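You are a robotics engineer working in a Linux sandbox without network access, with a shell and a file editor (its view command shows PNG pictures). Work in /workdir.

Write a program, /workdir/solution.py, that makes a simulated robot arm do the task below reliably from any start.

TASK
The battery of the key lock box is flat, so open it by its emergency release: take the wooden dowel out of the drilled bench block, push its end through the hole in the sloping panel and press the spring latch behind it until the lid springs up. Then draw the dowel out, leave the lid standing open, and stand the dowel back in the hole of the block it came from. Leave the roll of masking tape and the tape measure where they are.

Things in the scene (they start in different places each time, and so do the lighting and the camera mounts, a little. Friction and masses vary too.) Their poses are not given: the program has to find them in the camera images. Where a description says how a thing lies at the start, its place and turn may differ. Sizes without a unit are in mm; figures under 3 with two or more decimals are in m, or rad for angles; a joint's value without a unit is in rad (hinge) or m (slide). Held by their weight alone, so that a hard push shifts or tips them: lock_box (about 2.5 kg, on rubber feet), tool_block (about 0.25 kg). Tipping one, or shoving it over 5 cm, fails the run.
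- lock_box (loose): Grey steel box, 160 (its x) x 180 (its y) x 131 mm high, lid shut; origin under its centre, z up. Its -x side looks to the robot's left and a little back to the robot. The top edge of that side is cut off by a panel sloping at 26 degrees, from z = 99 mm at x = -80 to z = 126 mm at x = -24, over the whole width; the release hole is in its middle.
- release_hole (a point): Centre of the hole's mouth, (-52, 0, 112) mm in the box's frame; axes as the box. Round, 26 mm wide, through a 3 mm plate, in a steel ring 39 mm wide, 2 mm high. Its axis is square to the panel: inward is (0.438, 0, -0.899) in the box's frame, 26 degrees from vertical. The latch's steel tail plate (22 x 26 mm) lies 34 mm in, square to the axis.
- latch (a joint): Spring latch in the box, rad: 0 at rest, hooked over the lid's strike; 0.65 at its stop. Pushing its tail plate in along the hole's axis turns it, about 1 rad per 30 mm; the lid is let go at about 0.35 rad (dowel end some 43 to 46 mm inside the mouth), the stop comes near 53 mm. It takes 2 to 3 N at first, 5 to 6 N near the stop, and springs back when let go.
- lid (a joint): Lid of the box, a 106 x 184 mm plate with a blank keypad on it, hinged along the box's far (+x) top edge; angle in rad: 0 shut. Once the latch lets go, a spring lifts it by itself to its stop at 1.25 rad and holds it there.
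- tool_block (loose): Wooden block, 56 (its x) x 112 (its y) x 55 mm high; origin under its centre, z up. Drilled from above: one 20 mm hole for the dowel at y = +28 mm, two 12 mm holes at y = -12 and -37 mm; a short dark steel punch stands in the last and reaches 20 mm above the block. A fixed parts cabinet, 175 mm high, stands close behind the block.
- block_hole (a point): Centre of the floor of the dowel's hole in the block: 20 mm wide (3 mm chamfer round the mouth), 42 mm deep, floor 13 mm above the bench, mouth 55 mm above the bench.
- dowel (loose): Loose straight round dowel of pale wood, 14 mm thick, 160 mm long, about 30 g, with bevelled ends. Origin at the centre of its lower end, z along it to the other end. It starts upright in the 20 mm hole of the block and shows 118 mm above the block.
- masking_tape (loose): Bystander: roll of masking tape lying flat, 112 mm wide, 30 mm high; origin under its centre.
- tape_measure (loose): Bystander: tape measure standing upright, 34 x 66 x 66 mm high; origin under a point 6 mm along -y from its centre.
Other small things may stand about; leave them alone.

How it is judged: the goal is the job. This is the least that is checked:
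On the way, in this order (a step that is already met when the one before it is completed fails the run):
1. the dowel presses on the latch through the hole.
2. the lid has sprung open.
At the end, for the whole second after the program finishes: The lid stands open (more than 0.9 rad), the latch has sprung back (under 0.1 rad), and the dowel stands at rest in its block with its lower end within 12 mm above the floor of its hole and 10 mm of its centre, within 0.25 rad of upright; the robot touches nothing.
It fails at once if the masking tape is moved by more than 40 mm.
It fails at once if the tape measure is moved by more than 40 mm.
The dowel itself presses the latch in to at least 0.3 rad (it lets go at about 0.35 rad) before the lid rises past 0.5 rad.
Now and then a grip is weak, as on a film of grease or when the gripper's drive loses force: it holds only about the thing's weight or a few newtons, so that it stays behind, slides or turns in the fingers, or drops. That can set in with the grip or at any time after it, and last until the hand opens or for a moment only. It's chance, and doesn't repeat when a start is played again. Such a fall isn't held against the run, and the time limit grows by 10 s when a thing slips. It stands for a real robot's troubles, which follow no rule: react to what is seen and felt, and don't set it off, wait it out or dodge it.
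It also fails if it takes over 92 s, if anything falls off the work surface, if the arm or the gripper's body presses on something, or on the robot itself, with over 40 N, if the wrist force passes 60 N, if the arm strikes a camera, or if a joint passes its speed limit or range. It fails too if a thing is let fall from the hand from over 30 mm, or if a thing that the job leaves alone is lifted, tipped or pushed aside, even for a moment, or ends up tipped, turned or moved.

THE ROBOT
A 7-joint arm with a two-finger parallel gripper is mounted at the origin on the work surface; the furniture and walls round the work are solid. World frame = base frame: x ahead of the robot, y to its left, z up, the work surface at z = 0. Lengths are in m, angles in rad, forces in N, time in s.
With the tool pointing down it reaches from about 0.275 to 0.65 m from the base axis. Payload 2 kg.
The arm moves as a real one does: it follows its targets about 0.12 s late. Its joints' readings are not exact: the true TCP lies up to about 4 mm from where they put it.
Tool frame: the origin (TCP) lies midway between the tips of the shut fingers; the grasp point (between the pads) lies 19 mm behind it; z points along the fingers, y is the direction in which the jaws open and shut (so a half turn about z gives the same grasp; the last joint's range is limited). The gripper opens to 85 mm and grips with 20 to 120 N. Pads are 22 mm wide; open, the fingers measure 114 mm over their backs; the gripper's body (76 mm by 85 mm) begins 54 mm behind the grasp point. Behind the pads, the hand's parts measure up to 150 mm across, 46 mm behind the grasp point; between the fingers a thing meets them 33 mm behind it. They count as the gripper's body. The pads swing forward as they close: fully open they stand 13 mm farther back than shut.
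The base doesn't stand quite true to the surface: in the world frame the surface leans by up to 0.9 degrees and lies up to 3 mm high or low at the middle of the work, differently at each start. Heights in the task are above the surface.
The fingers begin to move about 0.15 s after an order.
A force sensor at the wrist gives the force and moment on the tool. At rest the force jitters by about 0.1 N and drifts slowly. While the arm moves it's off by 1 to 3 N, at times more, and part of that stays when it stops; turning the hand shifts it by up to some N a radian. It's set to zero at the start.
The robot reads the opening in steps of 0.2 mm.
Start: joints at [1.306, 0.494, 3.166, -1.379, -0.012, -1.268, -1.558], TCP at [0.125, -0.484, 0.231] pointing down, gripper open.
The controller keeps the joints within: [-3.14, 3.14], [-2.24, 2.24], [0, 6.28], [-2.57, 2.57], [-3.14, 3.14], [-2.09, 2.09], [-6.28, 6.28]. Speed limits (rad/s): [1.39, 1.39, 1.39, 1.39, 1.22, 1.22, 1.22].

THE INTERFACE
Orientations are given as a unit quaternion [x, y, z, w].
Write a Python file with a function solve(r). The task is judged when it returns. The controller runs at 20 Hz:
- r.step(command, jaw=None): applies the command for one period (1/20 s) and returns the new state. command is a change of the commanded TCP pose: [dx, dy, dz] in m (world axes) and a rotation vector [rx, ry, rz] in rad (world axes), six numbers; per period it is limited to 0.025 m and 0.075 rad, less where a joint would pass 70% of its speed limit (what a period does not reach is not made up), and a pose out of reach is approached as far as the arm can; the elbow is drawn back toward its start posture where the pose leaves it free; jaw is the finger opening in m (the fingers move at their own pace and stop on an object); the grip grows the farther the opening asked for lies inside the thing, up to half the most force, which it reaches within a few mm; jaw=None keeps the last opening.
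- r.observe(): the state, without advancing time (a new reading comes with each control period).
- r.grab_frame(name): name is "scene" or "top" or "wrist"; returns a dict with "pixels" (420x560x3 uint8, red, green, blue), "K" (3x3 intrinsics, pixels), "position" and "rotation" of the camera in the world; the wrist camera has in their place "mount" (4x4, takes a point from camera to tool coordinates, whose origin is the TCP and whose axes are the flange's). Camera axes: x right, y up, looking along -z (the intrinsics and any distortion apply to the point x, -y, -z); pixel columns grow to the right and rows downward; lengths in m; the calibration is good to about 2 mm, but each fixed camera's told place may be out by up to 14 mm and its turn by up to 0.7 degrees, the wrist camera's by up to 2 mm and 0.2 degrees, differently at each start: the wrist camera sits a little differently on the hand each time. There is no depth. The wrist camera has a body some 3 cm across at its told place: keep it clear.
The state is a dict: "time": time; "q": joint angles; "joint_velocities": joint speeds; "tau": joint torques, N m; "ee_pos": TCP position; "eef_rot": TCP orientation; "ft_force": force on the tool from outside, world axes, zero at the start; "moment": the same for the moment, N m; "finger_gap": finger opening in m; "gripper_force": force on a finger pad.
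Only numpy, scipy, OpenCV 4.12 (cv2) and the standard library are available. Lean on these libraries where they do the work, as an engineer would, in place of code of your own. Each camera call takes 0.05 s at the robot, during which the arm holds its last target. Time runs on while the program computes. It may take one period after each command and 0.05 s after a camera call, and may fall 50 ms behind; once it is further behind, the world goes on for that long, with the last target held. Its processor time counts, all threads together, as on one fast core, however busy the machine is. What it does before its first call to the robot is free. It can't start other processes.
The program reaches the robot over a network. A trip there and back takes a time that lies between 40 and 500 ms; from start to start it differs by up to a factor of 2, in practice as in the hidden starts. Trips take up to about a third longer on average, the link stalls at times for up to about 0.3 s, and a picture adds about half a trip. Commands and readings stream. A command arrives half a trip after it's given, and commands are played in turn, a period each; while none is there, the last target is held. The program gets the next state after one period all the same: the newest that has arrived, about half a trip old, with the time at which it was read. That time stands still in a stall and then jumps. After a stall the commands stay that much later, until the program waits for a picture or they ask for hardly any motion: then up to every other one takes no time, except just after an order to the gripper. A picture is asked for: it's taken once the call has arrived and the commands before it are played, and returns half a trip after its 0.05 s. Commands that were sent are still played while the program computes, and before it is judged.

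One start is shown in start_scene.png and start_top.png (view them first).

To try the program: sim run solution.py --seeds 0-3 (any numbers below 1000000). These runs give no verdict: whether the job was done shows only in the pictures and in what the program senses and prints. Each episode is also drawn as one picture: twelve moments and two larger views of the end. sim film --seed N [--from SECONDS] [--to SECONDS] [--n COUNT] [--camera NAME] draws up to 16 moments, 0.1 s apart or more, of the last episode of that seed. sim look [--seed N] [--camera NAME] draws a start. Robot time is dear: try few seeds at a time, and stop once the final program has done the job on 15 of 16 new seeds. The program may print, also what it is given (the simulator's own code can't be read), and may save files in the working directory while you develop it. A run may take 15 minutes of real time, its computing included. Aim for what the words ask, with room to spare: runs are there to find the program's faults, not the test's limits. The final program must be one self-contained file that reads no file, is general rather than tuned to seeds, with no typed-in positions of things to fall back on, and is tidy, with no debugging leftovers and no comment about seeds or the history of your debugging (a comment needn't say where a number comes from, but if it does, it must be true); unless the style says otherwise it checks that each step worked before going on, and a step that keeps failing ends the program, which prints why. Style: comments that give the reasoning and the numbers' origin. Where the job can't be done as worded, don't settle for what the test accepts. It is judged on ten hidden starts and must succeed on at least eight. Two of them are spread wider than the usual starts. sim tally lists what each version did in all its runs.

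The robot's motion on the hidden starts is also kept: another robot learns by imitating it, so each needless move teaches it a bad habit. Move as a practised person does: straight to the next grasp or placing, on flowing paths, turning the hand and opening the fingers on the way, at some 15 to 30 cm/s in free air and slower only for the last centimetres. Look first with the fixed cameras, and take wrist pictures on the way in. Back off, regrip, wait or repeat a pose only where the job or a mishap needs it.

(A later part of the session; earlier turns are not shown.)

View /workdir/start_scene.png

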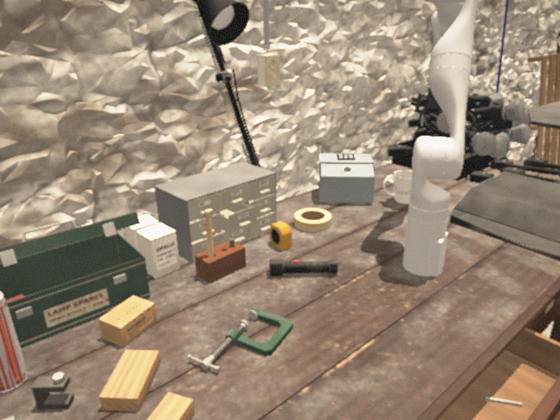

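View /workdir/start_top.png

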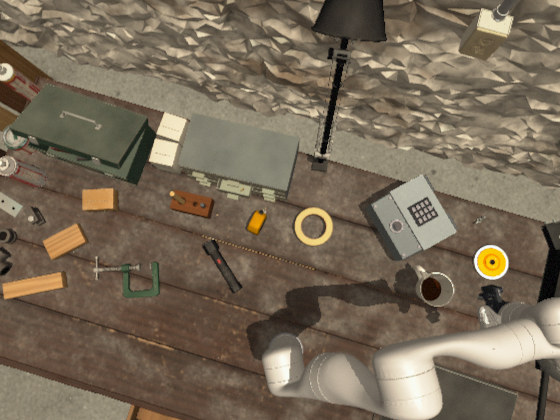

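```bash
cd /workdir; python3 - <<'E'
from vis import *
import pickle
for run,i,pts in ((0,2,[(232,205),(218,233),(228,215)]),(1,2,[(257,190),(250,210)]),(1,3,[(250,230),(238,292)]),(1,8,[(250,230),(238,292)]),(1,11,[(255,203),(250,226)])):
    im=cv2.blur(pickle.load(open('d/run%d.pkl'%run,'rb'))['frames'][i]['f']['pixels'].astype('f4'),(3,3))
    print([(im[v,u].round(),np.round(chroma(im[v,u]),2)) for u,v in pts])
E
cat > solution.py <<'E'
"""Open the key lock box with the dowel, then stand the dowel back in its block.

The top camera finds block and box roughly. A wrist picture before each approach fits their
edges and the dowel's outline, so dowel and hole are measured by the same camera and its
mounting error cancels. A dowel that slips is measured again; one that is lost is looked
for, picked up and stood in the block, from where the job goes on.

Units are m, rad, N and s. A "pose" of block or box is (x, y, z, yaw). The dowel is given by
its "ends": a 2 x 3 array of the end in or for the hand (top) and the working end (tip).
"""
from collections import Counter
from itertools import product

import cv2
import numpy as np
from scipy.optimize import least_squares
from scipy.spatial.transform import Rotation as Rot

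cv2.setNumThreads(1)  # processor time of all threads counts as robot time

# ---- Sizes from the task description ----------------------------------------------------
UP = np.array([0.0, 0.0, 1.0])
DOWEL_LEN, DOWEL_R = 0.160, 0.007
BLOCK_TOP = 0.055
BLOCK_FLOOR = np.array([0.0, 0.028, 0.013])
BLOCK_MOUTH = np.array([0.0, 0.028, BLOCK_TOP])
BLOCK_DEPTH = 0.042
BOX_MOUTH = np.array([-0.052, 0.0, 0.1125])  # halfway up the panel, 99 to 126 mm
BOX_INWARD = np.array([0.438, 0.0, -0.899])
LATCH_DEPTH = 0.034
LID_OPEN = 1.25
PAD_HALF_WIDTH = 0.011
GRASP_POINT = 0.019  # behind the TCP
DT = 0.05

# ---- Choices ----------------------------------------------------------------------------
PRESS_DEPTH = 0.049  # the lid is let go by 46 mm and the latch's stop comes near 53 mm
GRIP_LENGTH = 0.038  # of dowel in the fingers: the pads' whole length, 14 mm short of the palm
GRIP_JAW = 0.0122  # about 35 N (measured: 18 N when 13 mm is asked for, 41 N at 12 mm)
TIGHT_JAW = 0.010  # the full 60 N, used once the dowel has slipped
OPEN_JAW = 0.045  # room round the dowel, with the fingers' backs still clear of the cabinet
LOOK_BACK = 0.092  # the hand looks from this far behind a grasp: 54 mm above the dowel's top
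HOVER = 0.028  # the tip waits this far outside a hole while both are measured
FREE_SPEED, NEAR_SPEED, HOLE_SPEED, TOUCH_SPEED = 0.27, 0.15, 0.06, 0.022
TURN_SPEED = 0.8
BUMP_FORCE = 10.0  # above the latch's 6 N plus the sensor's 3 N error in motion
TRIES = 4


class Mishap(Exception):
    """A step did not work; the job goes on from the state that it left."""


class Bump(Mishap):
    """The wrist felt more force than the move should need."""


class Lost(Mishap):
    """The dowel is not in the hand, nor where it was thought to be."""


def unit(v):
    return v / np.linalg.norm(v, axis=-1, keepdims=True)


def axis_of(ends):
    return unit(ends[..., 1, :] - ends[..., 0, :])


def place(pose, points):
    """World coordinates of points given in the frame of a thing."""
    return Rot.from_rotvec(pose[3] * UP).apply(points) + pose[:3]


def swing(a, b):
    """The shortest turn that takes direction a to direction b."""
    return Rot.align_vectors([b], [a])[0]


def upright(heading):
    """The tool pointing down, with its x axis at the given heading."""
    return Rot.from_euler("xz", [np.pi, heading])


def lean_and_heading(rot):
    """Split a tool orientation into upright(heading) and a lean, as a rotation vector."""
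    lean = swing(-UP, rot.apply(UP))
    x = (lean.inv() * rot).apply([1.0, 0.0, 0.0])
    return np.r_[lean.as_rotvec(), np.arctan2(x[1], x[0])]


# ==== Pictures ===========================================================================

def chroma(image):
    """Log red/green and log green/blue, which shade and shadow hardly change."""
    log = np.log(image + 8)
    return log[..., 0] - log[..., 1], log[..., 1] - log[..., 2]


class View:
    """A picture with the place and turn of its camera in the world."""

    def __init__(self, frame, state):
        self.image = frame["pixels"].astype(np.float32)
        self.K = np.asarray(frame["K"])
        self.hand = None
        if "mount" in frame:
            mount = np.asarray(frame["mount"])
            tcp, turn = np.array(state["ee_pos"]), Rot.from_quat(state["eef_rot"]).as_matrix()
            self.hand = (tcp, turn, mount[:3, 3], state["finger_gap"])
            self.eye, axes = tcp + turn @ mount[:3, 3], turn @ mount[:3, :3]
        else:
            self.eye = np.asarray(frame["position"])
            axes = Rot.from_quat(frame["rotation"]).as_matrix()
        self.axes = axes * [1, -1, -1]
        # Likeness to the dowel's pale wood, as measured in wrist pictures. The bench is
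        # greyer and the block redder.
        red, yellow = chroma(self.image)
        self.wood = np.exp(-0.5 * (((red - 0.21) / 0.12) ** 2 + ((yellow - 0.45) / 0.14) ** 2))

    def project(self, points):
        h = (points - self.eye) @ (self.axes @ self.K.T)
        return h[..., :2] / h[..., 2:]

    def on_level(self, pixels, z):
        """Where the lines of sight through the pixels reach the height z."""
        pixels = np.asarray(pixels, float)
        rays = np.insert(pixels, 2, 1.0, axis=-1) @ (self.axes @ np.linalg.inv(self.K)).T
        return self.eye + rays * ((z - self.eye[2]) / rays[..., 2])[..., None]

    def to_tool(self, points):
        return (points - self.hand[0]) @ self.hand[1]

    def from_tool(self, points):
        return points @ self.hand[1].T + self.hand[0]

    def sees(self, points, held=False):
        """Which points are in the picture and not behind the hand or the dowel in it."""
        uv = self.project(points)
        seen = np.all((uv > 3) & (uv < np.array(self.image.shape[1::-1]) - 4), axis=-1)
        if self.hand is None:
            return seen
        # Where the line of sight crosses the plane of the fingertips. There the pictures
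        # show the palm beyond x = 28 mm and the fingers' links beyond x = 0.
        lens, gap = self.hand[2:]
        ray = self.to_tool(points) - lens
        x, y, _ = np.moveaxis(lens - ray * (lens[2] / ray[..., 2:]), -1, 0)
        if held:
            return seen & (x < 0.028)
        between = (np.abs(y) < gap / 2 - 0.003) & (x < 0.028) & (gap > 0.02)
        beside = (np.abs(y) > gap / 2 + 0.03) & (x < 0.0)
        return seen & ((x < -PAD_HALF_WIDTH - 0.002) | between | beside)

    @staticmethod
    def sample(image, uv):
        values = cv2.remap(image, uv.astype(np.float32), None, cv2.INTER_LINEAR,
                           borderMode=cv2.BORDER_REPLICATE)
        return values.reshape(uv.shape[:-1] + image.shape[2:])


# ==== Edge models: arrays of (point, tangent) ============================================

def line(a, b):
    a, b = np.array(a, float), np.array(b, float)
    n = int(np.linalg.norm(b - a) / 0.006)
    points = a + np.outer((np.arange(n) + 0.5) / n, b - a)
    return np.stack([points, np.tile(unit(b - a), (n, 1))], axis=1)


def rectangle(x0, x1, half_y, z):
    corners = [(x0, -half_y, z), (x1, -half_y, z), (x1, half_y, z), (x0, half_y, z)]
    return np.concatenate([line(corners[i - 1], corners[i]) for i in range(4)])


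def circle(centre, axis, radius, n):
    """A circle about an axis that lies in the xz plane."""
    u = np.array([0.0, 1.0, 0.0])
    v = np.cross(axis, u)
    t = np.linspace(0, 2 * np.pi, n, endpoint=False)[:, None]
    return np.stack([centre + radius * (np.cos(t) * u + np.sin(t) * v),
                     np.cos(t) * v - np.sin(t) * u], axis=1)


def placed(pose, edges):
    c, s = np.cos(pose[3]), np.sin(pose[3])
    out = edges @ np.array([[c, s, 0], [-s, c, 0], [0, 0, 1]])
    out[:, 0] += pose[:3]
    return out


# The keypad, the punch's width and the panel's lit side edges are measured in pictures.
RING = BOX_MOUTH - 0.002 * BOX_INWARD
KEYPAD = np.array([0.028, 0.0, 0.134])
HINGE = np.array([0.080, 0.0, 0.131])
PANEL_EDGES = np.concatenate([
    circle(RING, BOX_INWARD, 0.019, 40), circle(RING, BOX_INWARD, 0.013, 24),
    line((-0.08, -0.09, 0.099), (-0.08, 0.09, 0.099)),
    *(line((-0.08, y, 0.099), (-0.028, y, 0.124)) for y in (-0.088, 0.088))])
KEYPAD_EDGES = rectangle(-0.002, 0.058, 0.029, KEYPAD[2])
LID_EDGES = rectangle(-0.025, HINGE[0], 0.092, HINGE[2])
BOX_EDGES = np.concatenate([PANEL_EDGES, KEYPAD_EDGES, LID_EDGES])
OPEN_LID_EDGES = ((LID_EDGES - [HINGE, 0 * HINGE]) @ Rot.from_euler("y", LID_OPEN).as_matrix().T
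                  + [HINGE, 0 * HINGE])
BLOCK_EDGES = np.concatenate([
    rectangle(-0.028, 0.028, 0.056, BLOCK_TOP),
    circle([0, -0.012, 0.052], UP, 0.006, 12), circle([0, -0.037, 0.075], UP, 0.005, 12)])


def normals(view, edges):
    """Pixels of the edge points and the directions across the edges there."""
    uv = view.project(edges[:, 0])
    along = unit(view.project(edges[:, 0] + 1e-4 * edges[:, 1]) - uv)
    return uv, along[:, ::-1] * [1, -1]


def match_edges(view, edges, reach):
    """The nearest strong colour step across each edge point: pixel, direction and weight."""
    uv, across = normals(view, edges)
    offsets = np.arange(-reach - 1, reach + 1.1, 0.5)
    profile = view.sample(view.image, uv[:, None] + offsets[:, None] * across[:, None])
    slope = np.linalg.norm(profile[:, 2:] - profile[:, :-2], axis=2)
    inner, offsets = slope[:, 1:-1], offsets[2:-2]
    merit = ((inner >= slope[:, :-2]) & (inner >= slope[:, 2:])) * np.sqrt(inner)
    best = (merit * np.exp(-0.5 * (offsets / reach) ** 2)).argmax(axis=1)
    a, b, c = (slope[np.arange(len(uv)), best + k] for k in range(3))
    shift = offsets[best] + np.clip(0.25 * (a - c) / np.minimum(a - 2 * b + c, -1e-3), -0.5, 0.5)
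    # Steps under 6 grey levels are noise; from 25 on they count in full.
    weight = ((merit.max(axis=1) > 0) & (b > 6)) * np.minimum(b / 25, 1)
    return uv + shift[:, None] * across, across, weight


def fit_edges(views, edges_of, params, prior, reaches, usable=View.sees):
    """Move a model onto the pictures' edges; also gives the share that fits within 1 px."""
    for reach in reaches:
        matches = []
        for view in views:
            edges = edges_of(view, params)
            use = usable(view, edges[:, 0])
            if use.sum() >= 8:
                matches.append((view, use, *match_edges(view, edges[use], reach)))
        if not matches:
            return params, 0.0
        weight = np.concatenate([match[-1] for match in matches])

        def misfit(p):
            return np.concatenate([
                np.sum((view.project(edges_of(view, p)[use, 0]) - pixels) * across, axis=1)
                for view, use, pixels, across, _ in matches])

        def residual(p):  # the arctangent keeps shadows' edges from pulling the fit
            return np.r_[weight * 0.3 * reach * np.arctan(misfit(p) / (0.3 * reach)), prior(p)]

        params = least_squares(residual, params, x_scale="jac", max_nfev=5).x
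    return params, float(np.mean((weight > 0) & (np.abs(misfit(params)) < 1)))


def edge_field(view):
    """Edge direction at every pixel as a doubled-angle vector, of length 1 at clear edges."""
    gx, gy = (cv2.Sobel(view.image, cv2.CV_32F, *d, scale=1 / 8) for d in ((1, 0), (0, 1)))
    xx, xy, yy = (cv2.transform(g, np.ones((1, 3))) for g in (gx * gx, gx * gy, gy * gy))
    return cv2.GaussianBlur(np.dstack([xx - yy, 2 * xy]) / (xx + yy + 150)[..., None], (0, 0), 1.2)


def search_pose(view, field, edges, pivot, at, yaws, reach):
    """Best (score, pose) of a model whose pivot is within `reach` pixels of the point `at`."""
    grid = np.arange(-reach, reach + 1, 2)
    shifts = np.array(list(product(grid, grid)))
    padded = cv2.copyMakeBorder(field, reach, reach, reach, reach, cv2.BORDER_CONSTANT)
    stride, flat = [1, padded.shape[1]], padded.reshape(-1, 2)
    found = []
    for yaw in yaws:
        pose = np.r_[at - place(np.r_[0, 0, 0, yaw], pivot), yaw]
        model = placed(pose, edges)
        uv, n = normals(view, model[view.sees(model[:, 0])])
        index = (shifts @ stride)[:, None] + (np.rint(uv).astype(int) + reach) @ stride
        doubled = np.c_[n[:, 0] ** 2 - n[:, 1] ** 2, 2 * n[:, 0] * n[:, 1]].astype(np.float32)
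        scores = flat.take(index, axis=0).reshape(len(shifts), -1) @ doubled.ravel()
        pose[:3] += view.on_level(view.project(at) + shifts[scores.argmax()], at[2]) - at
        found.append((scores.max() / max(len(uv), 30), pose))
    return max(found, key=lambda f: f[0])


def edge_score(view, edges, pose):
    """How well a model shows at the given pose: 0 for not at all, about 0.5 for clearly."""
    return search_pose(view, edge_field(view), edges, np.zeros(3), pose[:3], [pose[3]], 2)[0]


def peaks(view, score, z, count):
    """The highest peaks of a picture-sized score that lie in front of the robot, in reach."""
    score, found = score.copy(), []
    for _ in range(40):
        pixel = cv2.minMaxLoc(score)[3]
        cv2.circle(score, pixel, 20, -1e9, -1)
        point = view.on_level(pixel, z)
        if point[0] > 0 and 0.2 < np.hypot(*point[:2]) < 0.75:
            found.append(point)
        if len(found) == count:
            break
    return found


def survey(view):
    """Rough poses of box and block from the top camera."""
    field = edge_field(view)

    def find(name, edges, pivot, cue, yaws):
        spots = peaks(view, cv2.GaussianBlur(cue, (0, 0), 8), pivot[2], 3)
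        score, pose = max((search_pose(view, field, edges, pivot, at, np.radians(yaws), 6)
                           for at in spots), key=lambda f: f[0], default=(0, None))
        if score < 0.2:
            raise Mishap(f"the top camera does not show the {name}")
        return fit_edges([view], lambda _, p: placed(p, edges), pose, lambda p: [p[2] / 3e-4], (3, 2))[0]

    # The box gives itself away by its keypad's thin dark lines, the block by its red wood.
    # The box's -x side looks left and a little back, so its yaw is near -60 degrees.
    lines = cv2.morphologyEx(view.image.mean(axis=2), cv2.MORPH_BLACKHAT, np.ones((7, 7), np.uint8))
    box = find("lock box", BOX_EDGES, KEYPAD, lines, np.arange(-130, 11, 5))
    red, yellow = chroma(view.image)
    redness = np.clip(red - np.median(red), 0, 0.5) * (yellow < 1.2)
    block = find("block", BLOCK_EDGES, BLOCK_TOP * UP, redness, np.arange(-90, 90, 6))
    # The outline is the same both ways round: the dowel's bright top tells which is right.
    brightness = cv2.blur(view.image[..., 1], (3, 3))
    top = BLOCK_FLOOR + DOWEL_LEN * UP
    block = max(block, block + [0, 0, 0, np.pi],
                key=lambda p: view.sample(brightness, view.project(place(p, top))[None, None]))
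    return box, block


def refine(view, name, edges, pose):
    """Pose of block or box from a wrist picture, given one that is good to some 35 mm."""
    pivot = edges[:, 0].mean(axis=0)
    score, found = search_pose(view, edge_field(view), edges, pivot, place(pose, pivot),
                               pose[3] + np.radians([-3, 0, 3]), 44)
    found, share = fit_edges([view], lambda _, p: placed(p, edges), found,
                             lambda p: [(p[2] - pose[2]) / 0.01], (5, 3, 2))
    if score < 0.12 or share < 0.4:
        raise Mishap(f"the wrist camera does not show the {name} clearly")
    return found


# ==== The dowel in pictures ==============================================================

def outline(view, ends, shown=DOWEL_LEN, grow=0.0):
    """Outline of dowels seen from the camera, from the top down over the length shown."""
    top, axis = ends[..., :1, :], axis_of(ends)[..., None, :]
    sight = unit(top - view.eye)
    side = unit(np.cross(axis, sight))
    facing = np.sum(axis * sight, axis=-1, keepdims=True)
    rise = np.cross(side, axis) * np.where(facing > 0, 1, -1)  # at the top, out of the outline
    radius = DOWEL_R + grow
    inset = 0.001 * np.abs(facing) - grow * np.sqrt(1 - facing ** 2)  # 1 mm for the bevel
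    along = np.linspace(0.04, 0.96, 14)[:, None] * np.reshape(shown, np.shape(shown) + (1, 1))
    parts = [(top + along * axis + s * radius * side, axis + 0 * along) for s in (-1, 1)]
    t = np.radians(np.linspace(-60, 60, 7))[:, None]
    caps = [(top + inset * axis, rise)]
    if np.all(shown >= DOWEL_LEN):
        caps.append((top + (DOWEL_LEN - inset) * axis, -rise))
    parts += [(centre + radius * (np.cos(t) * out + np.sin(t) * side),
               np.cos(t) * side - np.sin(t) * out) for centre, out in caps]
    return np.concatenate([np.stack(part, axis=-2) for part in parts], axis=-3)


def find_dowel(views, guesses, prior, shown=lambda ends: DOWEL_LEN, held=False):
    """The dowel near one of the guesses, as (contrast, ends).

    Contrast is the likeness to wood just inside the outline less that just outside. It is
    climbed by random steps from the best guesses, then the edges are fitted. `prior` gives
    the misfit of ends to where the dowel can be, in standard deviations.
    """
    def contrast(ends):
        total = 0
        for view in views:
            inner, outer = (outline(view, ends, shown(ends), g)[..., 0, :] for g in (-0.002, 0.002))
            seen = view.sees(outer, held)
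            step = view.sample(view.wood, view.project(inner)) - view.sample(view.wood, view.project(outer))
            total += np.sum(step * seen, axis=1) / np.maximum(seen.sum(axis=1), 0.6 * seen.shape[1])
        return total / len(views)

    def true_length(ends):
        return ends.mean(axis=-2, keepdims=True) + axis_of(ends)[..., None, :] * [[-0.08], [0.08]]

    rng = np.random.default_rng(0)
    for spread in (0.004, 0.002, 0.001, 0):
        merit = contrast(guesses) - 0.004 * np.sum(prior(guesses) ** 2, axis=-1)
        guesses = guesses[np.argsort(-merit)[:8]]
        steps = rng.normal(0, spread, (20, *guesses.shape))
        guesses = np.concatenate([guesses, true_length(guesses + steps).reshape(-1, 2, 3)])
    length = shown(guesses[0])

    def misfit(p):
        return np.r_[prior(p.reshape(2, 3)), (np.linalg.norm(p[:3] - p[3:]) - DOWEL_LEN) / 1e-4]

    ends = fit_edges(views, lambda view, p: outline(view, p.reshape(2, 3), length), guesses[0].ravel(),
                     misfit, (3, 2), lambda view, points: view.sees(points, held))[0].reshape(2, 3)
    return float(contrast(ends[None])[0]), ends


def through(point, axes, inside):
    """Ends of dowels along the axes whose tips are `inside` beyond the point."""
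    tips = point + axes * np.reshape(inside, (-1, 1))
    return np.stack([tips - DOWEL_LEN * axes, tips], axis=1)


def cone(axis, angle, n):
    """About n x n / 1.3 directions within the angle of an axis that is not far from downward."""
    grid = np.array(list(product(*[np.linspace(-angle, angle, n)] * 2, [0])))
    grid = grid[np.linalg.norm(grid, axis=1) <= angle]
    return (swing(-UP, axis) * Rot.from_rotvec(grid)).apply(-UP)


def dowel_in_block(view, block):
    # With 6 mm of play over 39 mm of hole the dowel leans by 0.16 rad at most, and its tip
    # then lies on the other side: it passes the hole's axis halfway up.
    middle = place(block, (BLOCK_FLOOR + BLOCK_MOUTH) / 2)

    def prior(ends):
        return (ends[..., 1, :] - axis_of(ends) * BLOCK_DEPTH / 2 - middle) / [0.001, 0.001, 0.0005]

    return find_dowel([view], through(middle, cone(-UP, 0.17, 21), BLOCK_DEPTH / 2), prior,
                      lambda ends: DOWEL_LEN - BLOCK_DEPTH)


def dowel_in_box(views, box):
    mouth = place(box, BOX_MOUTH)
    axes = cone(place(box, BOX_MOUTH + BOX_INWARD) - mouth, 0.85, 33)

    def shown(ends):
        return np.clip(np.sum((mouth - ends[..., 0, :]) * axis_of(ends), axis=-1), 0.02, 0.15)

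    def prior(ends):  # the hole leaves 6 mm of play all round
        return np.cross(mouth - ends[..., 0, :], axis_of(ends)) / 0.003

    guesses = np.concatenate([through(mouth, axes, depth) for depth in (0.035, 0.06, 0.09, 0.12)])
    return find_dowel(views, guesses, prior, shown)


def bars(view, wood, z, count):
    """Ends of the streaks of wood most like a dowel that lies flat at the height z."""
    # A bar filter, at a scale that makes the dowel 3 px wide.
    scale = 3 / (2 * DOWEL_R * view.K[0, 0] / (view.eye[2] - z))
    small = cv2.resize(wood, None, fx=scale, fy=scale, interpolation=cv2.INTER_AREA)
    v, u = np.mgrid[-20:21, -20:21]
    angles, responses = np.radians(np.arange(0, 180, 6)), []
    for angle in angles:
        along, across = u * np.cos(angle) + v * np.sin(angle), (v * np.cos(angle) - u * np.sin(angle)) / 1.8
        kernel = (np.abs(along) < 17) * (1 - across ** 2) * np.exp(-across ** 2 / 2)
        responses.append(cv2.filter2D(small, -1, kernel.astype(np.float32), borderType=cv2.BORDER_CONSTANT))
    score, best_angle = np.max(responses, axis=0), angles[np.argmax(responses, axis=0)]
    found = []
    for _ in range(count):
        _, strength, _, pixel = cv2.minMaxLoc(score)
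        cv2.circle(score, pixel, 12, 0, -1)
        angle = best_angle[pixel[::-1]]
        pixels = (np.add(pixel, 0.5) + np.outer([-17, 17], [np.cos(angle), np.sin(angle)])) / scale - 0.5
        if strength > 8:  # a whole dowel in good light gives about 50
            found.append(view.on_level(pixels, z))
    return found


def dowel_on_bench(views, streaks, bench):
    """A dowel near one of the streaks: flat on the bench, or lying against or on something."""
    rest, eye = bench + DOWEL_R, views[0].eye
    heights = [(0, 0), (0.03, 0.03), (0.06, 0.06), (0.13, 0.13)]
    heights += [pair for h in (0.02, 0.04, 0.06, 0.09, 0.12) for pair in ((0, h), (h, 0))]
    guesses = []
    for streak, pair in product(streaks, heights):
        ends = streak + (eye - streak) * ((rest + np.array(pair) - streak[:, 2]) / (eye[2] - streak[:, 2]))[:, None]
        guesses.append(through(ends.mean(axis=0), axis_of(ends)[None], np.linspace(0.04, 0.12, 11)))

    def prior(ends):  # each end is most likely on the bench, and never under it
        height = ends[..., 2] - rest
        return np.concatenate([1.5 * np.arctan(height / 0.003), np.minimum(height, 0) / 0.001], axis=-1)

    return find_dowel(views, np.concatenate(guesses), prior)


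def dowel_in_hand(view, expected):
    """(contrast, ends in the tool frame), whether the dowel is as expected or has slipped."""
    axis = axis_of(expected)
    # The pads fix its y; it can slide along itself and turn about y where they touch it.
    reach = np.clip((np.array([0, 0, -GRASP_POINT]) - expected[0]) @ axis, 0, DOWEL_LEN)
    pinch = expected[0] + reach * axis

    def prior_within(shift, slide):
        def prior(ends):
            ends = view.to_tool(ends)
            to_pinch, along = pinch - ends[..., 0, :], axis_of(ends)
            return np.stack([(ends[..., 0, 1] - expected[0, 1]) / 0.002, along[..., 1] / 0.01,
                             np.cross(to_pinch, along)[..., 1] / shift,
                             (np.sum(to_pinch * along, axis=-1) - reach) / slide], axis=-1)
        return prior

    found = find_dowel([view], view.from_tool(expected)[None], prior_within(0.001, 0.002), held=True)
    if found[0] < 0.4 or np.abs(view.to_tool(found[1]) - expected).max() > 0.005:
        angles = np.radians(np.arange(-90, 91, 2))
        axes = np.c_[np.sin(angles), 0 * angles, np.cos(angles)]
        guesses = np.concatenate([through(pinch + [x, 0, 0], axes, DOWEL_LEN - reach + slide)
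                                  for x in (-0.006, 0, 0.006) for slide in np.arange(-0.016, 0.036, 0.005)])
        slipped = find_dowel([view], view.from_tool(guesses), prior_within(0.005, 0.03), held=True)
        found = slipped if slipped[0] > found[0] + 0.02 else found
    return found[0], view.to_tool(found[1])


# ==== The arm ============================================================================

# Joint offsets and twists of a Kinova Gen3, whose kinematics match this arm's readings.
LINKS = [(np.array(offset), Rot.from_euler("x", twist, degrees=True).as_matrix()) for offset, twist in (
    ((0, 0, 0.15643), 180), ((0, 0.005375, -0.12838), 90), ((0, -0.21038, -0.006375), -90),
    ((0, 0.006375, -0.21038), 90), ((0, -0.20843, -0.006375), -90), ((0, 0, -0.10593), 90),
    ((0, -0.10593, 0), -90))]
TOOL_LENGTH, TOOL_AXES = 0.2241, np.array([[0.0, 1, 0], [1, 0, 0], [0, 0, -1]])
JOINT_MIDDLE = np.array([0, 0, 3.14, 0, 0, 0, 0])
JOINT_RANGE = np.array([3.14, 2.24, 3.14, 2.57, 3.14, 2.09, 6.28])
JOINT_SPEED = 0.6 * np.array([1.39] * 4 + [1.22] * 3)  # the controller cuts commands at 70%
SMOOTHING = np.hanning(11)[1:-1] / np.hanning(11).sum()  # 0.45 s to speed up, or for a corner


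def kinematics(q):
    """TCP position, tool axes and Jacobian."""
    point, axes, origins, hinges = np.zeros(3), np.eye(3), [], []
    for (offset, twist), c, s in zip(LINKS, np.cos(q), np.sin(q)):
        point = point + axes @ offset
        axes = axes @ twist @ np.array([[c, -s, 0], [s, c, 0], [0, 0, 1]])
        origins.append(point)
        hinges.append(axes[:, 2])
    point = point - TOOL_LENGTH * axes[:, 2]
    return point, axes @ TOOL_AXES, np.c_[np.cross(hinges, point - origins), hinges].T


def curve(start, leave, goal, arrive, rot0, rot1):
    """Legs (position, orientation, speed) of a Bezier arc that turns the hand on the way.

    It sets off along the vector `leave` and comes in from the side `arrive` of the goal.
    """
    t = np.linspace(0, 1, 21)[1:, None]
    points = ((1 - t) ** 3 * start + 3 * (1 - t) ** 2 * t * (start + leave)
              + 3 * (1 - t) * t ** 2 * (goal + arrive) + t ** 3 * goal)
    # A chord that passes near the base is bowed outward, where the joints turn more slowly.
    middle = points[9] * [1, 1, 0]
    shortfall = min(0.36, np.hypot(*start[:2]), np.hypot(*goal[:2])) - np.linalg.norm(middle)
    points += np.sin(np.pi * t) ** 2 * max(shortfall, 0) * unit(middle)
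    a, b = lean_and_heading(rot0), lean_and_heading(rot1)
    b[3] = a[3] + (b[3] - a[3] + np.pi) % (2 * np.pi) - np.pi
    turns = a + (b - a) * t ** 2 * (3 - 2 * t)
    return [(point, Rot.from_rotvec(turn[:3]) * upright(turn[3]), FREE_SPEED)
            for point, turn in zip(points, turns)]


class Arm:
    """Smooth, guarded moves. `pos` and `rot` are the commanded pose."""

    def __init__(self, robot):
        self.robot, self.state = robot, robot.observe()
        self.posture = np.array(self.state["q"])
        self.gripping = False
        self.adopt_reading()

    def adopt_reading(self):
        self.pos, self.rot = np.array(self.state["ee_pos"]), Rot.from_quat(self.state["eef_rot"])

    def step(self, pos, rot, jaw=None):
        command = np.r_[pos - self.pos, (rot * self.rot.inv()).as_rotvec()]
        self.state = self.robot.step(command, jaw=jaw)
        self.pos, self.rot = pos, rot

    def wait(self, periods, jaw=None, until=lambda state: False):
        for _ in range(periods):
            self.step(self.pos, self.rot, jaw)
            if until(self.state):
                return True
        return False

    def look(self, camera="wrist"):
        if camera == "wrist":
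            self.wait(3)  # the arm is 0.12 s behind its target
        frame = self.robot.grab_frame(camera)
        self.state = self.robot.observe()
        # The controller does not make up for what it cut from a command.
        turn = (Rot.from_quat(self.state["eef_rot"]) * self.rot.inv()).magnitude()
        at_rest = np.abs(self.state["joint_velocities"]).max() < 0.1
        if at_rest and (np.linalg.norm(self.state["ee_pos"] - self.pos) > 0.004 or turn > 0.02):
            self.adopt_reading()
        return View(frame, self.state)

    def empty(self):
        """The fingers press on nothing and are closer than the 14 mm dowel would let them."""
        return self.state["gripper_force"] < 0.1 and self.state["finger_gap"] < 0.013

    def joint_path(self, legs, q=None):
        """Joint angles after each leg, with the elbow drawn toward its start posture."""
        q, path = np.array(self.state["q"] if q is None else q), []
        for pos, rot, _ in legs:
            goal = rot.as_matrix()
            for _ in range(4):
                point, axes, jacobian = kinematics(q)
                error = np.r_[pos - point, cv2.Rodrigues(goal @ axes.T)[0].ravel()]
                if np.abs(error).max() < 0.002:
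                    break
                inverse = jacobian.T @ np.linalg.inv(jacobian @ jacobian.T + 1e-4 * np.eye(6))
                pull = 0.05 * (self.posture - q)
                q = q + inverse @ (error - jacobian @ pull) + pull
            path.append(q)
        return np.array(path)

    def follow(self, legs, jaw=None):
        """Run through legs of (position, orientation, speed) without stopping between them."""
        turned = np.abs(np.diff(self.joint_path([(self.pos, self.rot, 0)] + legs), axis=0))
        times, poses, last = [0.0], [np.r_[self.pos, self.rot.as_quat()]], self.rot
        for (pos, rot, speed), joints in zip(legs, turned):
            times.append(times[-1] + max(np.linalg.norm(pos - poses[-1][:3]) / speed, 1e-3,
                                         (rot * last.inv()).magnitude() / TURN_SPEED,
                                         np.max(joints / JOINT_SPEED)))
            quat, last = rot.as_quat(), rot
            poses.append(np.r_[pos, quat * np.sign(quat @ poses[-1][3:])])
        clock = np.arange(2 - len(SMOOTHING), times[-1] / DT + len(SMOOTHING)) * DT
        track = np.stack([np.convolve(np.interp(clock, times, column), SMOOTHING, "valid")
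                          for column in np.transpose(poses)], axis=1)
        for pose in track:
            stride = pose[:3] - self.pos
            self.step(pose[:3], Rot.from_quat(pose[3:]), jaw)
            if self.gripping and self.empty():
                for share in (0.9, 0.7, 0.5, 0.3, 0.1):
                    self.step(self.pos + share * stride, self.rot)
                raise Lost("the dowel left the fingers")
            force = np.linalg.norm(self.state["ft_force"])
            if force > BUMP_FORCE and stride @ self.state["ft_force"] < 0:
                self.yield_to_force()
                raise Bump(f"the hand met {force:.0f} N")

    def yield_to_force(self):
        """Take back the commands still on their way and give 4 mm more."""
        goal = self.state["ee_pos"] + 0.004 * unit(self.state["ft_force"])
        while np.linalg.norm(goal - self.pos) > 1e-6:
            rest = goal - self.pos
            self.step(self.pos + rest * min(1, 0.008 / np.linalg.norm(rest)), self.rot)


# ==== Room for the hand, when a mishap calls for an unusual grasp ========================

# Spheres (x, y, z, radius) in the tool frame: fingers at 30 mm opening, their links, the
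# gripper's body, the wrist camera and the arm's last link.
HAND = np.array([(0, y * side, z, radius) for side in (-1, 1) for y, z, radius in (
    (0.018, -0.008, 0.010), (0.022, -0.028, 0.013), (0.038, -0.052, 0.020), (0.048, -0.08, 0.022))]
    + [(0, 0, z, 0.046) for z in (-0.105, -0.16, -0.22, -0.28, -0.33)] + [(-0.056, -0.014, -0.154, 0.025)])


class Clutter:
    """What stands on the bench, from the first top picture."""

    def __init__(self, view, box, block):
        self.view = view
        smooth = cv2.GaussianBlur(view.image, (0, 0), 1)
        colour = np.dstack([*chroma(smooth), np.log(smooth.mean(axis=2) + 8)])
        # Most of what lies between the base, the block and the box is bare bench.
        corners = view.project(np.array([np.zeros(3), box[:3], block[:3]]))
        bare = cv2.fillConvexPoly(np.zeros(colour.shape[:2], np.uint8), corners.astype(np.int32), 1)
        red, yellow, light = np.moveaxis(colour - np.median(colour[bare > 0], axis=0), -1, 0)
        things = ((red > 0.25) | (np.abs(yellow) > 0.17) | (np.abs(light) > 0.5)
                  | ((red < -0.06) & (light > 0.1)) | (red < -0.13)).astype(np.uint8)
        # Box and block are known better than this, and are tested as solids.
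        for pose, half in ((box, (0.095, 0.105, 0.131)), (block, (0.036, 0.064, BLOCK_TOP))):
            solid = place(pose, np.array(list(product((-1, 1), (-1, 1), (0, 1)))) * half)
            cv2.fillConvexPoly(things, cv2.convexHull(view.project(solid).astype(np.int32)), 0)

        def morph(mask, operation, size):
            return cv2.morphologyEx(mask, operation, cv2.getStructuringElement(cv2.MORPH_ELLIPSE, (size, size)))

        things = morph(morph(things, cv2.MORPH_OPEN, 3), cv2.MORPH_CLOSE, 7)
        # Things over 90 mm (33 px) across are taken to be as high as the cabinet, with 25 mm
        # more round them for its drawers; smaller things to be 80 mm high.
        large = morph(morph(things, cv2.MORPH_OPEN, 33), cv2.MORPH_DILATE, 19)
        self.layers = [(height, cv2.distanceTransform(1 - mask, cv2.DIST_L2, 3))
                       for height, mask in ((0.08, things), (0.18, large))]

    def clearance(self, centres, radii, box, block, shift):
        """Least gap between the spheres and anything; `shift` is the top camera's error."""
        gaps = [np.maximum(np.hypot(*centres[:, :2].T) - 0.07, centres[:, 2] - 0.4)]  # the base
        for height, distance in self.layers:
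            points = np.c_[centres[:, :2] - shift[:2], np.minimum(centres[:, 2], height)]
            pixels = self.view.sample(distance, self.view.project(points)[None])[0]
            aside = pixels * (self.view.eye[2] - points[:, 2]) / self.view.K[0, 0]
            gaps.append(np.hypot(aside, np.maximum(centres[:, 2] - height, 0)))
        for pose, middle, half in ((block, (0, 0), (0.028, 0.056, BLOCK_TOP)), (block, (0, -0.037), (0.006, 0.006, 0.075)),
                                   (box, (0, 0), (0.08, 0.09, 0.11)), (box, (0.025, 0), (0.055, 0.092, 0.135)),
                                   (box, (0.07, 0), (0.025, 0.092, 0.235))):  # the last is the open lid
            local = Rot.from_rotvec(-pose[3] * UP).apply(centres - pose[:3]) - [*middle, 0]
            gaps.append(np.linalg.norm(np.maximum(np.abs(local) - half, 0), axis=1))
        return np.min(np.array(gaps) - radii)


# ==== The job ============================================================================

SEEN = 0.25  # contrast from which an outline counts as the dowel; a clear one has about 0.6
STRAIGHT = np.radians(20)  # up to this angle in the hand, the dowel is fit to press the latch


class Job:
    def __init__(self, robot):
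        self.arm = Arm(robot)
        self.first_view = None
        self.box = self.block = None
        self.rough = None  # box and block as the top camera saw them
        self.seat = "block"  # where the dowel is: "block", "box", "bench", "hand" or None
        self.sighting = None  # (view, ends) of a dowel in the box or on the bench
        self.held = None  # ends of the dowel in the tool frame
        self.way_out = []  # legs that draw the dowel clear before it is carried
        self.slipped = False
        self.lid_open = False
        self.block_measured = False

    def run(self):
        failures = Counter()
        while True:
            step = self.next_step()
            if step is None:
                print("Done: the lid stands open and the dowel is back in its block.")
                return
            try:
                step()
            except Mishap as mishap:
                name = step.__name__.replace("_", " ")
                print(f"{self.arm.state['time']:.1f} s, {name}: {mishap}")
                if isinstance(mishap, Lost):
                    self.seat, self.held, self.way_out, self.arm.gripping = None, None, [], False
                failures[name] += 1
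                if failures[name] == TRIES:
                    print(f"Giving up: '{name}' failed {TRIES} times.")
                    return

    def next_step(self):
        if self.first_view is None:
            return self.find_things
        if self.seat == "hand":
            straight = axis_of(self.held)[2] > np.cos(STRAIGHT)
            return self.open_lid if straight and not self.lid_open else self.stand_in_block
        if self.seat == "block":
            return None if self.lid_open else self.take_from_block
        return self.look_for_dowel if self.seat is None else self.pick_up

    # ---- Geometry ----

    def working_turn(self):
        """Tool down, jaws opening in the plane in which the hole slopes.

        The hand then only has to lean on its way to the box, and the latch's sideways push
        is borne by the pads' faces, not by their friction.
        """
        return upright(self.box[3] + np.pi / 2)

    def release_hole(self):
        mouth = place(self.box, BOX_MOUTH)
        return mouth, unit(place(self.box, BOX_MOUTH + BOX_INWARD) - mouth)

    def aim(self, mouth, inward, near, held=None):
        """Function from (depth, speed) to a leg with the tip that far in along a hole's axis."""
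        held = self.held if held is None else held
        rot = swing(near.apply(axis_of(held)), inward) * near
        return lambda depth, speed: (mouth + depth * inward - rot.apply(held[1]), rot, speed)

    def between(self, point, at_block, at_box):
        """Blend two values by how far along from block to box a point lies."""
        span = (self.box - self.block)[:2]
        share = np.clip((point[:2] - self.block[:2]) @ span / (span @ span), 0, 1)
        return at_block + share * (at_box - at_block)

    def bench_at(self, point):
        return self.between(point, self.block[2], self.box[2])

    def top_error_at(self, point):
        box, block = self.rough
        return self.between(point, self.block - block, self.box - box)[:3] * [1, 1, 0]

    def route(self, way_out, goal, rot, arrive):
        """The way out, then an arc to the goal; the shorter the way, the lower the arc."""
        start, turn = way_out[-1][:2] if way_out else (self.arm.pos, self.arm.rot)
        before = way_out[-2][0] if len(way_out) > 1 else self.arm.pos
        leave = unit(start - before) if way_out and np.linalg.norm(start - before) > 1e-3 else UP
        lift = min(0.09, 0.4 * np.linalg.norm(goal - start) + 0.03 * (rot * turn.inv()).magnitude())
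        return way_out + curve(start, lift * leave, goal, lift * arrive, turn, rot)

    def risk(self, legs, clutter, q=None):
        """A cost for legs that come near clutter or joint limits, and the joints at their end."""
        centres = np.concatenate([pos + rot.apply(HAND[:, :3]) for pos, rot, _ in legs])
        gap = clutter.clearance(centres, np.tile(HAND[:, 3], len(legs)), self.box, self.block,
                                self.top_error_at(legs[-1][0]))
        joints = self.arm.joint_path(legs, q)
        margin = np.min(JOINT_RANGE - np.abs(joints - JOINT_MIDDLE))
        missed = np.linalg.norm(kinematics(joints[-1])[0] - legs[-1][0])
        travel = np.sum(np.max(np.abs(np.diff(joints, axis=0)), axis=1))
        # In rad of joint travel: 5 mm less room is as bad as 1 rad more.
        cost = travel + 200 * max(0.015 - gap, 0) + 60 * max(0.2 - margin, 0) + 300 * max(missed - 0.003, 0)
        return cost, joints[-1]

    # ---- Hand ----

    def grip(self, ends):
        """Close on the dowel, whose ends are known in the world."""
        arm = self.arm
        if not arm.wait(30, GRIP_JAW, lambda state: state["gripper_force"] > 15 or arm.empty()) or arm.empty():
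            arm.wait(8, OPEN_JAW)
            raise Lost("the fingers got no firm grip")
        held = arm.rot.inv().apply(ends - arm.pos)
        held[:, 1] = 0  # the pads centre it
        self.seat, self.held, self.slipped, arm.gripping = "hand", held, False, True

    def let_go(self, jaw):
        self.arm.gripping = False
        self.arm.wait(7, jaw)  # 0.15 s until the fingers move and 0.2 s to get clear
        self.held = None

    def check_grip(self, view):
        """Measure the dowel in the hand; returns how far its tip is from where it was."""
        contrast, ends = dowel_in_hand(view, self.held)
        if self.arm.empty():
            raise Lost("the dowel left the fingers")
        if contrast < SEEN:
            raise Mishap("the dowel in the hand does not show clearly")
        moved, self.held = np.linalg.norm(ends[1] - self.held[1]), ends
        if moved > 0.006 or self.arm.state["gripper_force"] < 10:
            print(f"The grip is weak: the dowel's tip has moved by {1000 * moved:.0f} mm in the hand.")
            self.slipped = True
            self.arm.wait(1, TIGHT_JAW)
        return moved

    # ---- Steps ----

    def find_things(self):
        view = self.arm.look("top")
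        self.box, self.block = self.rough = survey(view)
        self.first_view = view

    def take_from_block(self):
        arm, turn = self.arm, self.working_turn()
        height = DOWEL_LEN - GRIP_LENGTH + LOOK_BACK
        arm.follow(self.route([], place(self.block, BLOCK_FLOOR + height * UP), turn, 0.4 * UP), jaw=0.06)
        view = arm.look()
        self.block = refine(view, "block", BLOCK_EDGES, self.block)
        if not self.block_measured:  # most of the top camera's error is the same at the box
            self.box = self.box + np.r_[(self.block - self.rough[1])[:3], 0]
            self.block_measured = True
        contrast, ends = dowel_in_block(view, self.block)
        if contrast < SEEN:
            raise Lost("the dowel is not in the block")
        axis = axis_of(ends)
        rot, grasp = swing(-UP, axis) * turn, ends[0] + GRIP_LENGTH * axis
        try:
            arm.follow([(grasp - 0.06 * axis, rot, NEAR_SPEED), (grasp - 0.012 * axis, rot, NEAR_SPEED),
                        (grasp, rot, 0.08)], jaw=0.036)
        except Bump as bump:
            raise Lost(bump) from bump
        self.grip(ends)
        # Straight up until the tip is well out, before the arc takes it over the punch.
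        leg = self.aim(place(self.block, BLOCK_MOUTH), -UP, turn)
        self.way_out = [leg(0.015, NEAR_SPEED), leg(-0.025, 0.2)]

    def open_lid(self):
        arm, turn = self.arm, self.working_turn()
        mouth, inward = self.release_hole()
        hover = self.aim(mouth, inward, turn)(-HOVER, 0)
        legs, self.way_out = self.route(self.way_out, *hover[:2], -inward), []
        arm.follow(legs)
        view = arm.look()
        self.check_grip(view)
        self.box = refine(view, "lock box", BOX_EDGES, self.box)
        if axis_of(self.held)[2] < np.cos(STRAIGHT):
            raise Mishap("the dowel has turned in the hand")
        keypad = edge_score(view, KEYPAD_EDGES, self.box)
        mouth, inward = self.release_hole()
        leg, depth = self.aim(mouth, inward, turn), PRESS_DEPTH
        legs = [leg(-0.012, 0.08), leg(LATCH_DEPTH - 0.003, HOLE_SPEED)]
        for _ in range(TRIES):
            try:
                arm.follow(legs + [leg(depth, TOUCH_SPEED)])
            except Bump as bump:
                print(f"Pressing stopped early: {bump}.")
            view = arm.look()
            # The keypad goes up with the lid.
            self.lid_open = edge_score(view, KEYPAD_EDGES, self.box) < 0.4 * keypad
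            moved = self.check_grip(view)
            reached = (view.from_tool(self.held[1]) - mouth) @ inward
            if self.lid_open or reached < 0.015:  # done, or held up outside the hole
                break
            # Make up for what the dowel has slid; if it has not, go nearer to the stop.
            depth += 0.002 * (moved < 0.003)
            leg, legs = self.aim(mouth, inward, arm.rot), []
        if self.slipped and reached > 0.015:
            self.renew_grip(view.from_tool(self.held), reached)
        self.way_out = [(arm.pos - (max(reached, 0) + HOVER + 0.005) * inward, arm.rot, NEAR_SPEED)]
        if not self.lid_open:
            raise Mishap("the lid stayed shut")

    def renew_grip(self, ends, reached):
        """Grip afresh while the dowel rests on the latch, so that it does not fall on the way back."""
        arm, axis = self.arm, axis_of(ends)
        back = max(reached - LATCH_DEPTH - 0.001, 0) * axis
        arm.follow([(arm.pos - back, arm.rot, HOLE_SPEED)])
        self.let_go(0.020)  # 3 mm each side: the fingers still keep it from toppling
        arm.follow([(ends[0] - back + GRIP_LENGTH * axis, arm.rot, HOLE_SPEED)])
        self.grip(ends - back)

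    def way_to_block(self, held, way_out, near):
        hover = self.aim(place(self.block, BLOCK_MOUTH), -UP, near, held)(-HOVER, 0)
        return self.route(way_out, *hover[:2], UP)

    def best_way_to_block(self, held, way_out, clutter, q=None):
        """(cost, legs) for a dowel held askew: the hand must lean, toward a side that is free."""
        lean, options = swing(upright(0).apply(axis_of(held)), -UP) * upright(0), []
        for heading in np.radians(np.arange(0, 360, 45)):
            legs = self.way_to_block(held, way_out, Rot.from_rotvec(heading * UP) * lean)
            pos, rot, _ = legs[-1]
            down = pos - (HOVER + BLOCK_DEPTH) * UP
            trial = legs[len(way_out) - 1::4] + [(down, rot, 0), (down - LOOK_BACK * rot.apply(UP), rot, 0)]
            options.append((self.risk(trial, clutter, q)[0], legs))
        return min(options, key=lambda option: option[0])

    def stand_in_block(self):
        arm = self.arm
        way_out, self.way_out = self.way_out or [(arm.pos, arm.rot, NEAR_SPEED)], []
        if axis_of(self.held)[2] > np.cos(STRAIGHT):
            legs = self.way_to_block(self.held, way_out, self.working_turn())
        else:
            legs = self.best_way_to_block(self.held, way_out, Clutter(self.first_view, *self.rough))[1]
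        arm.follow(legs)
        view = arm.look()
        if self.check_grip(view) > 0.03:
            raise Mishap("the dowel has turned in the hand")
        self.block = refine(view, "block", BLOCK_EDGES, self.block)
        leg = self.aim(place(self.block, BLOCK_MOUTH), -UP, arm.rot)
        try:  # down to 3 mm above the floor, which is more than the measurement's error
            arm.follow([leg(-0.012, 0.08), leg(0.006, 0.045), leg(BLOCK_DEPTH - 0.012, 0.08),
                        leg(BLOCK_DEPTH - 0.003, 0.04)])
        except Bump:
            if (place(self.block, BLOCK_MOUTH) - arm.pos - arm.rot.apply(self.held[1]))[2] < 0.012:
                raise  # stopped at the mouth; deeper than that it has met the floor
        self.let_go(OPEN_JAW)
        self.seat = None
        arm.follow([(arm.pos - LOOK_BACK * arm.rot.apply(UP), arm.rot, NEAR_SPEED)])
        view = arm.look()
        self.block = refine(view, "block", BLOCK_EDGES, self.block)
        if dowel_in_block(view, self.block)[0] < SEEN:
            raise Lost("the dowel does not stand in the block")
        self.seat = "block"
        self.lid_open = self.lid_stands_open()

    def lid_stands_open(self):
        """Judged by the top camera, with the arm at the block and out of its way."""
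        if not self.lid_open:
            return False
        view, box = self.arm.look("top"), self.rough[0]
        return edge_score(view, KEYPAD_EDGES, box) < 0.5 * edge_score(self.first_view, KEYPAD_EDGES, box)

    def spot_dowel(self, view):
        """Look for the dowel in a wrist picture and note where it is."""
        bench = self.bench_at(view.eye)
        found = {"block": dowel_in_block(view, self.block), "box": dowel_in_box([view], self.box)}
        streaks = bars(view, view.wood, bench + DOWEL_R, 3)
        if streaks:
            contrast, ends = dowel_on_bench([view], streaks, bench)
            # From one side, a dowel in a hole also looks like one that leans on something.
            found["bench"] = (0.8 * contrast, ends)
        seat = max(found, key=lambda name: found[name][0])
        if found[seat][0] > SEEN:
            self.seat, self.sighting = seat, (view, found[seat][1])
        return self.seat is not None

    def look_for_dowel(self):
        arm = self.arm

        def look_from(point):
            # From 0.28 m the hand clears everything and sees some 0.5 m of bench.
            point = unit(point[:2]) * np.clip(np.hypot(*point[:2]), 0.3, 0.52)
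            back = [(arm.pos - 0.05 * arm.rot.apply(UP), arm.rot, NEAR_SPEED)] if arm.pos[2] < 0.23 else []
            turn = upright(lean_and_heading(arm.rot)[3])
            arm.follow(self.route(back, np.r_[point, 0.28], turn, UP), jaw=0.085)
            return self.spot_dowel(arm.look())

        if look_from(arm.pos):
            return
        # Then at new wood in the top picture, and from over each hole, which also takes the
        # arm out of the top camera's way.
        for hole in (place(self.block, BLOCK_MOUTH), place(self.box, BOX_MOUTH)):
            top = arm.look("top")
            new = np.clip(top.wood - cv2.dilate(self.first_view.wood, np.ones((3, 3), np.uint8)), 0, 1)
            points = [ends.mean(axis=0) for ends in bars(top, new, DOWEL_R, 1)]
            if any(look_from(point) for point in points + [hole]):
                return
        raise Lost("the dowel is nowhere to be seen")

    def grasp_on(self, ends, approach, side):
        """Hand pose for a dowel, with the fingers along `approach`, and the ends in that hand."""
        axis = axis_of(ends)
        across = np.cross(approach, axis)
        if np.linalg.norm(across) < 0.05:
            across = np.cross(approach, np.cross(self.working_turn().apply([0, 1, 0]), approach))
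        y = side * unit(across)
        rot = Rot.from_matrix(np.c_[np.cross(y, approach), y, approach])
        # The pads take it 19 mm from its end, or 30 mm when they lie across it. Near the
        # bench their lowest corners stay 2.5 mm above it.
        point = ends[0] + (0.030 - 0.011 * (approach @ axis) ** 4) * axis
        corner = PAD_HALF_WIDTH * abs(rot.apply([1, 0, 0])[2]) + 0.02 * abs(y[2])
        room = (point[2] - self.bench_at(point) - 0.0025 - corner) / -approach[2]
        pos = point + min(GRASP_POINT, room) * approach
        return pos, rot, rot.inv().apply(ends - pos)

    def way_out_from(self, ends, pos, rot):
        if self.seat == "box":
            inside = (ends[1] - self.release_hole()[0]) @ axis_of(ends)
            return [(pos - (inside + 0.02) * axis_of(ends), rot, 0.1)]
        return [(pos + 0.02 * UP, rot, 0.08), (pos + max(0.17 - pos[2], 0.05) * UP, rot, NEAR_SPEED)]

    def plan_pick(self, ends):
        """Choose (ends in gripping order, angle between fingers and dowel) for a stray dowel.

        The fingers lean toward the tip, so that a lean the other way stands the dowel up.
        Half of the right angle each is the best: the tip then stays in the wrist camera's view.
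        """
        clutter, options = Clutter(self.first_view, *self.rough), []
        for order in [ends] if self.seat == "box" else [ends, ends[::-1]]:
            slope = np.degrees(np.arccos(-axis_of(order)[2]))  # from straight down
            for angle in (0, 15, 30, 45, 55, 70):
                if slope - angle > 50 or slope - angle < -1 or (angle < 30 and self.seat == "bench" and slope > 60):
                    continue
                pos, rot, held = self.grasp_on(order, self.approach_to(order, angle), -1)
                back = pos - LOOK_BACK * rot.apply(UP)
                legs = self.route([], back, rot, UP)[3::4] + [((pos + back) / 2, rot, 0), (pos, rot, 0)]
                cost, q = self.risk(legs, clutter)
                options.append((cost + 0.15 * max(angle - 45, 0), order, angle, pos, rot, held, q))
        if not options:
            raise Lost("the dowel lies where the hand cannot take it")
        ranked = []
        for cost, order, angle, pos, rot, held, q in sorted(options, key=lambda option: option[0])[:3]:
            onward = self.best_way_to_block(held, self.way_out_from(order, pos, rot), clutter, q)[0]
            ranked.append((cost + onward, order, angle))
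        return min(ranked, key=lambda option: option[0])[1:]

    @staticmethod
    def approach_to(ends, angle):
        """The dowel's axis, turned downward by the angle in degrees."""
        axis = axis_of(ends)
        return Rot.from_rotvec(unit(np.cross(axis, -UP)) * np.radians(angle)).apply(axis)

    def pick_up(self):
        arm, seat = self.arm, self.seat
        ends, angle = self.plan_pick(self.sighting[1])
        pos, rot, _ = self.grasp_on(ends, self.approach_to(ends, angle), -1)
        try:
            arm.follow(self.route([], pos - LOOK_BACK * rot.apply(UP), rot, UP), jaw=0.06)
            # Two pictures from different sides give its height; they only agree if it lies still.
            views = [self.sighting[0], arm.look()]
            if seat == "box":
                contrast, found = dowel_in_box(views, self.box)
            else:
                contrast, found = dowel_on_bench(views, [ends], self.bench_at(ends[0]))
            ends = found if axis_of(found) @ axis_of(ends) > 0 else found[::-1]
            if contrast < SEEN:
                raise Lost("the dowel is no longer where it was seen")
            pos, rot, _ = self.grasp_on(ends, self.approach_to(ends, angle), -1)
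            along = rot.apply(UP)
            arm.follow([(pos - 0.06 * along, rot, NEAR_SPEED), (pos - 0.015 * along, rot, 0.1),
                        (pos, rot, TOUCH_SPEED)], jaw=0.032)
        except Bump as bump:
            raise Lost(bump) from bump
        way_out = self.way_out_from(ends, pos, rot)
        self.grip(ends)
        self.way_out = way_out


def solve(r):
    Job(r).run()
E
cat > t5.py <<'E'
from solution import *
from draw import *
import pickle,time
np.set_printoptions(precision=4,suppress=True)
F=pickle.load(open('d/run1.pkl','rb'))['frames'];V=[View(f['f'],f['after']) for f in F]
def T(f,*a):
    t=time.time();o=f(*a);print(f.__name__,'%.3f'%(time.time()-t),o);return o
box,block=T(survey,V[0]);r=box
block=T(refine,V[2],'',BLOCK_EDGES,block)
e=T(dowel_in_block,V[2],block)[1];ims=[draw(V[2],outline(V[2],e,.118),4)]
print(place(block,BLOCK_FLOOR))
h=np.array([[0,0,-.038],[0,0,.122]])
for i in (3,5,8):
    e=T(dowel_in_hand,V[i],h)[1];ims.append(draw(V[i],outline(V[i],V[i].from_tool(e)),4))
for d in ([0,0,.012],[[0,0,0],[.03,0,0]],[0,0,-.012]): T(dowel_in_hand,V[3],h+d)
box=T(refine,V[3],'',BOX_EDGES,box)
for i in (3,5): T(edge_score,V[i],KEYPAD_EDGES,box)
for i in (0,10): T(edge_score,V[i],KEYPAD_EDGES,r);T(edge_score,V[i],OPEN_LID_EDGES,r)
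T(dowel_in_block,V[11],block);T(dowel_in_box,[V[3]],box);T(bars,V[2],V[2].wood,.007,3)
c=T(Clutter,V[0],r,block)
o=V[0].image[...,::-1].copy();o[c.layers[0][1]==0,2]=255;o[c.layers[1][1]==0,0]=255
cv2.imwrite('d/a.png',np.vstack([np.hstack([i[650:1300,800:1220] for i in ims]),cv2.resize(o[80:400].astype('u1'),None,fx=3,fy=3)]))
E
python3 t5.py
```

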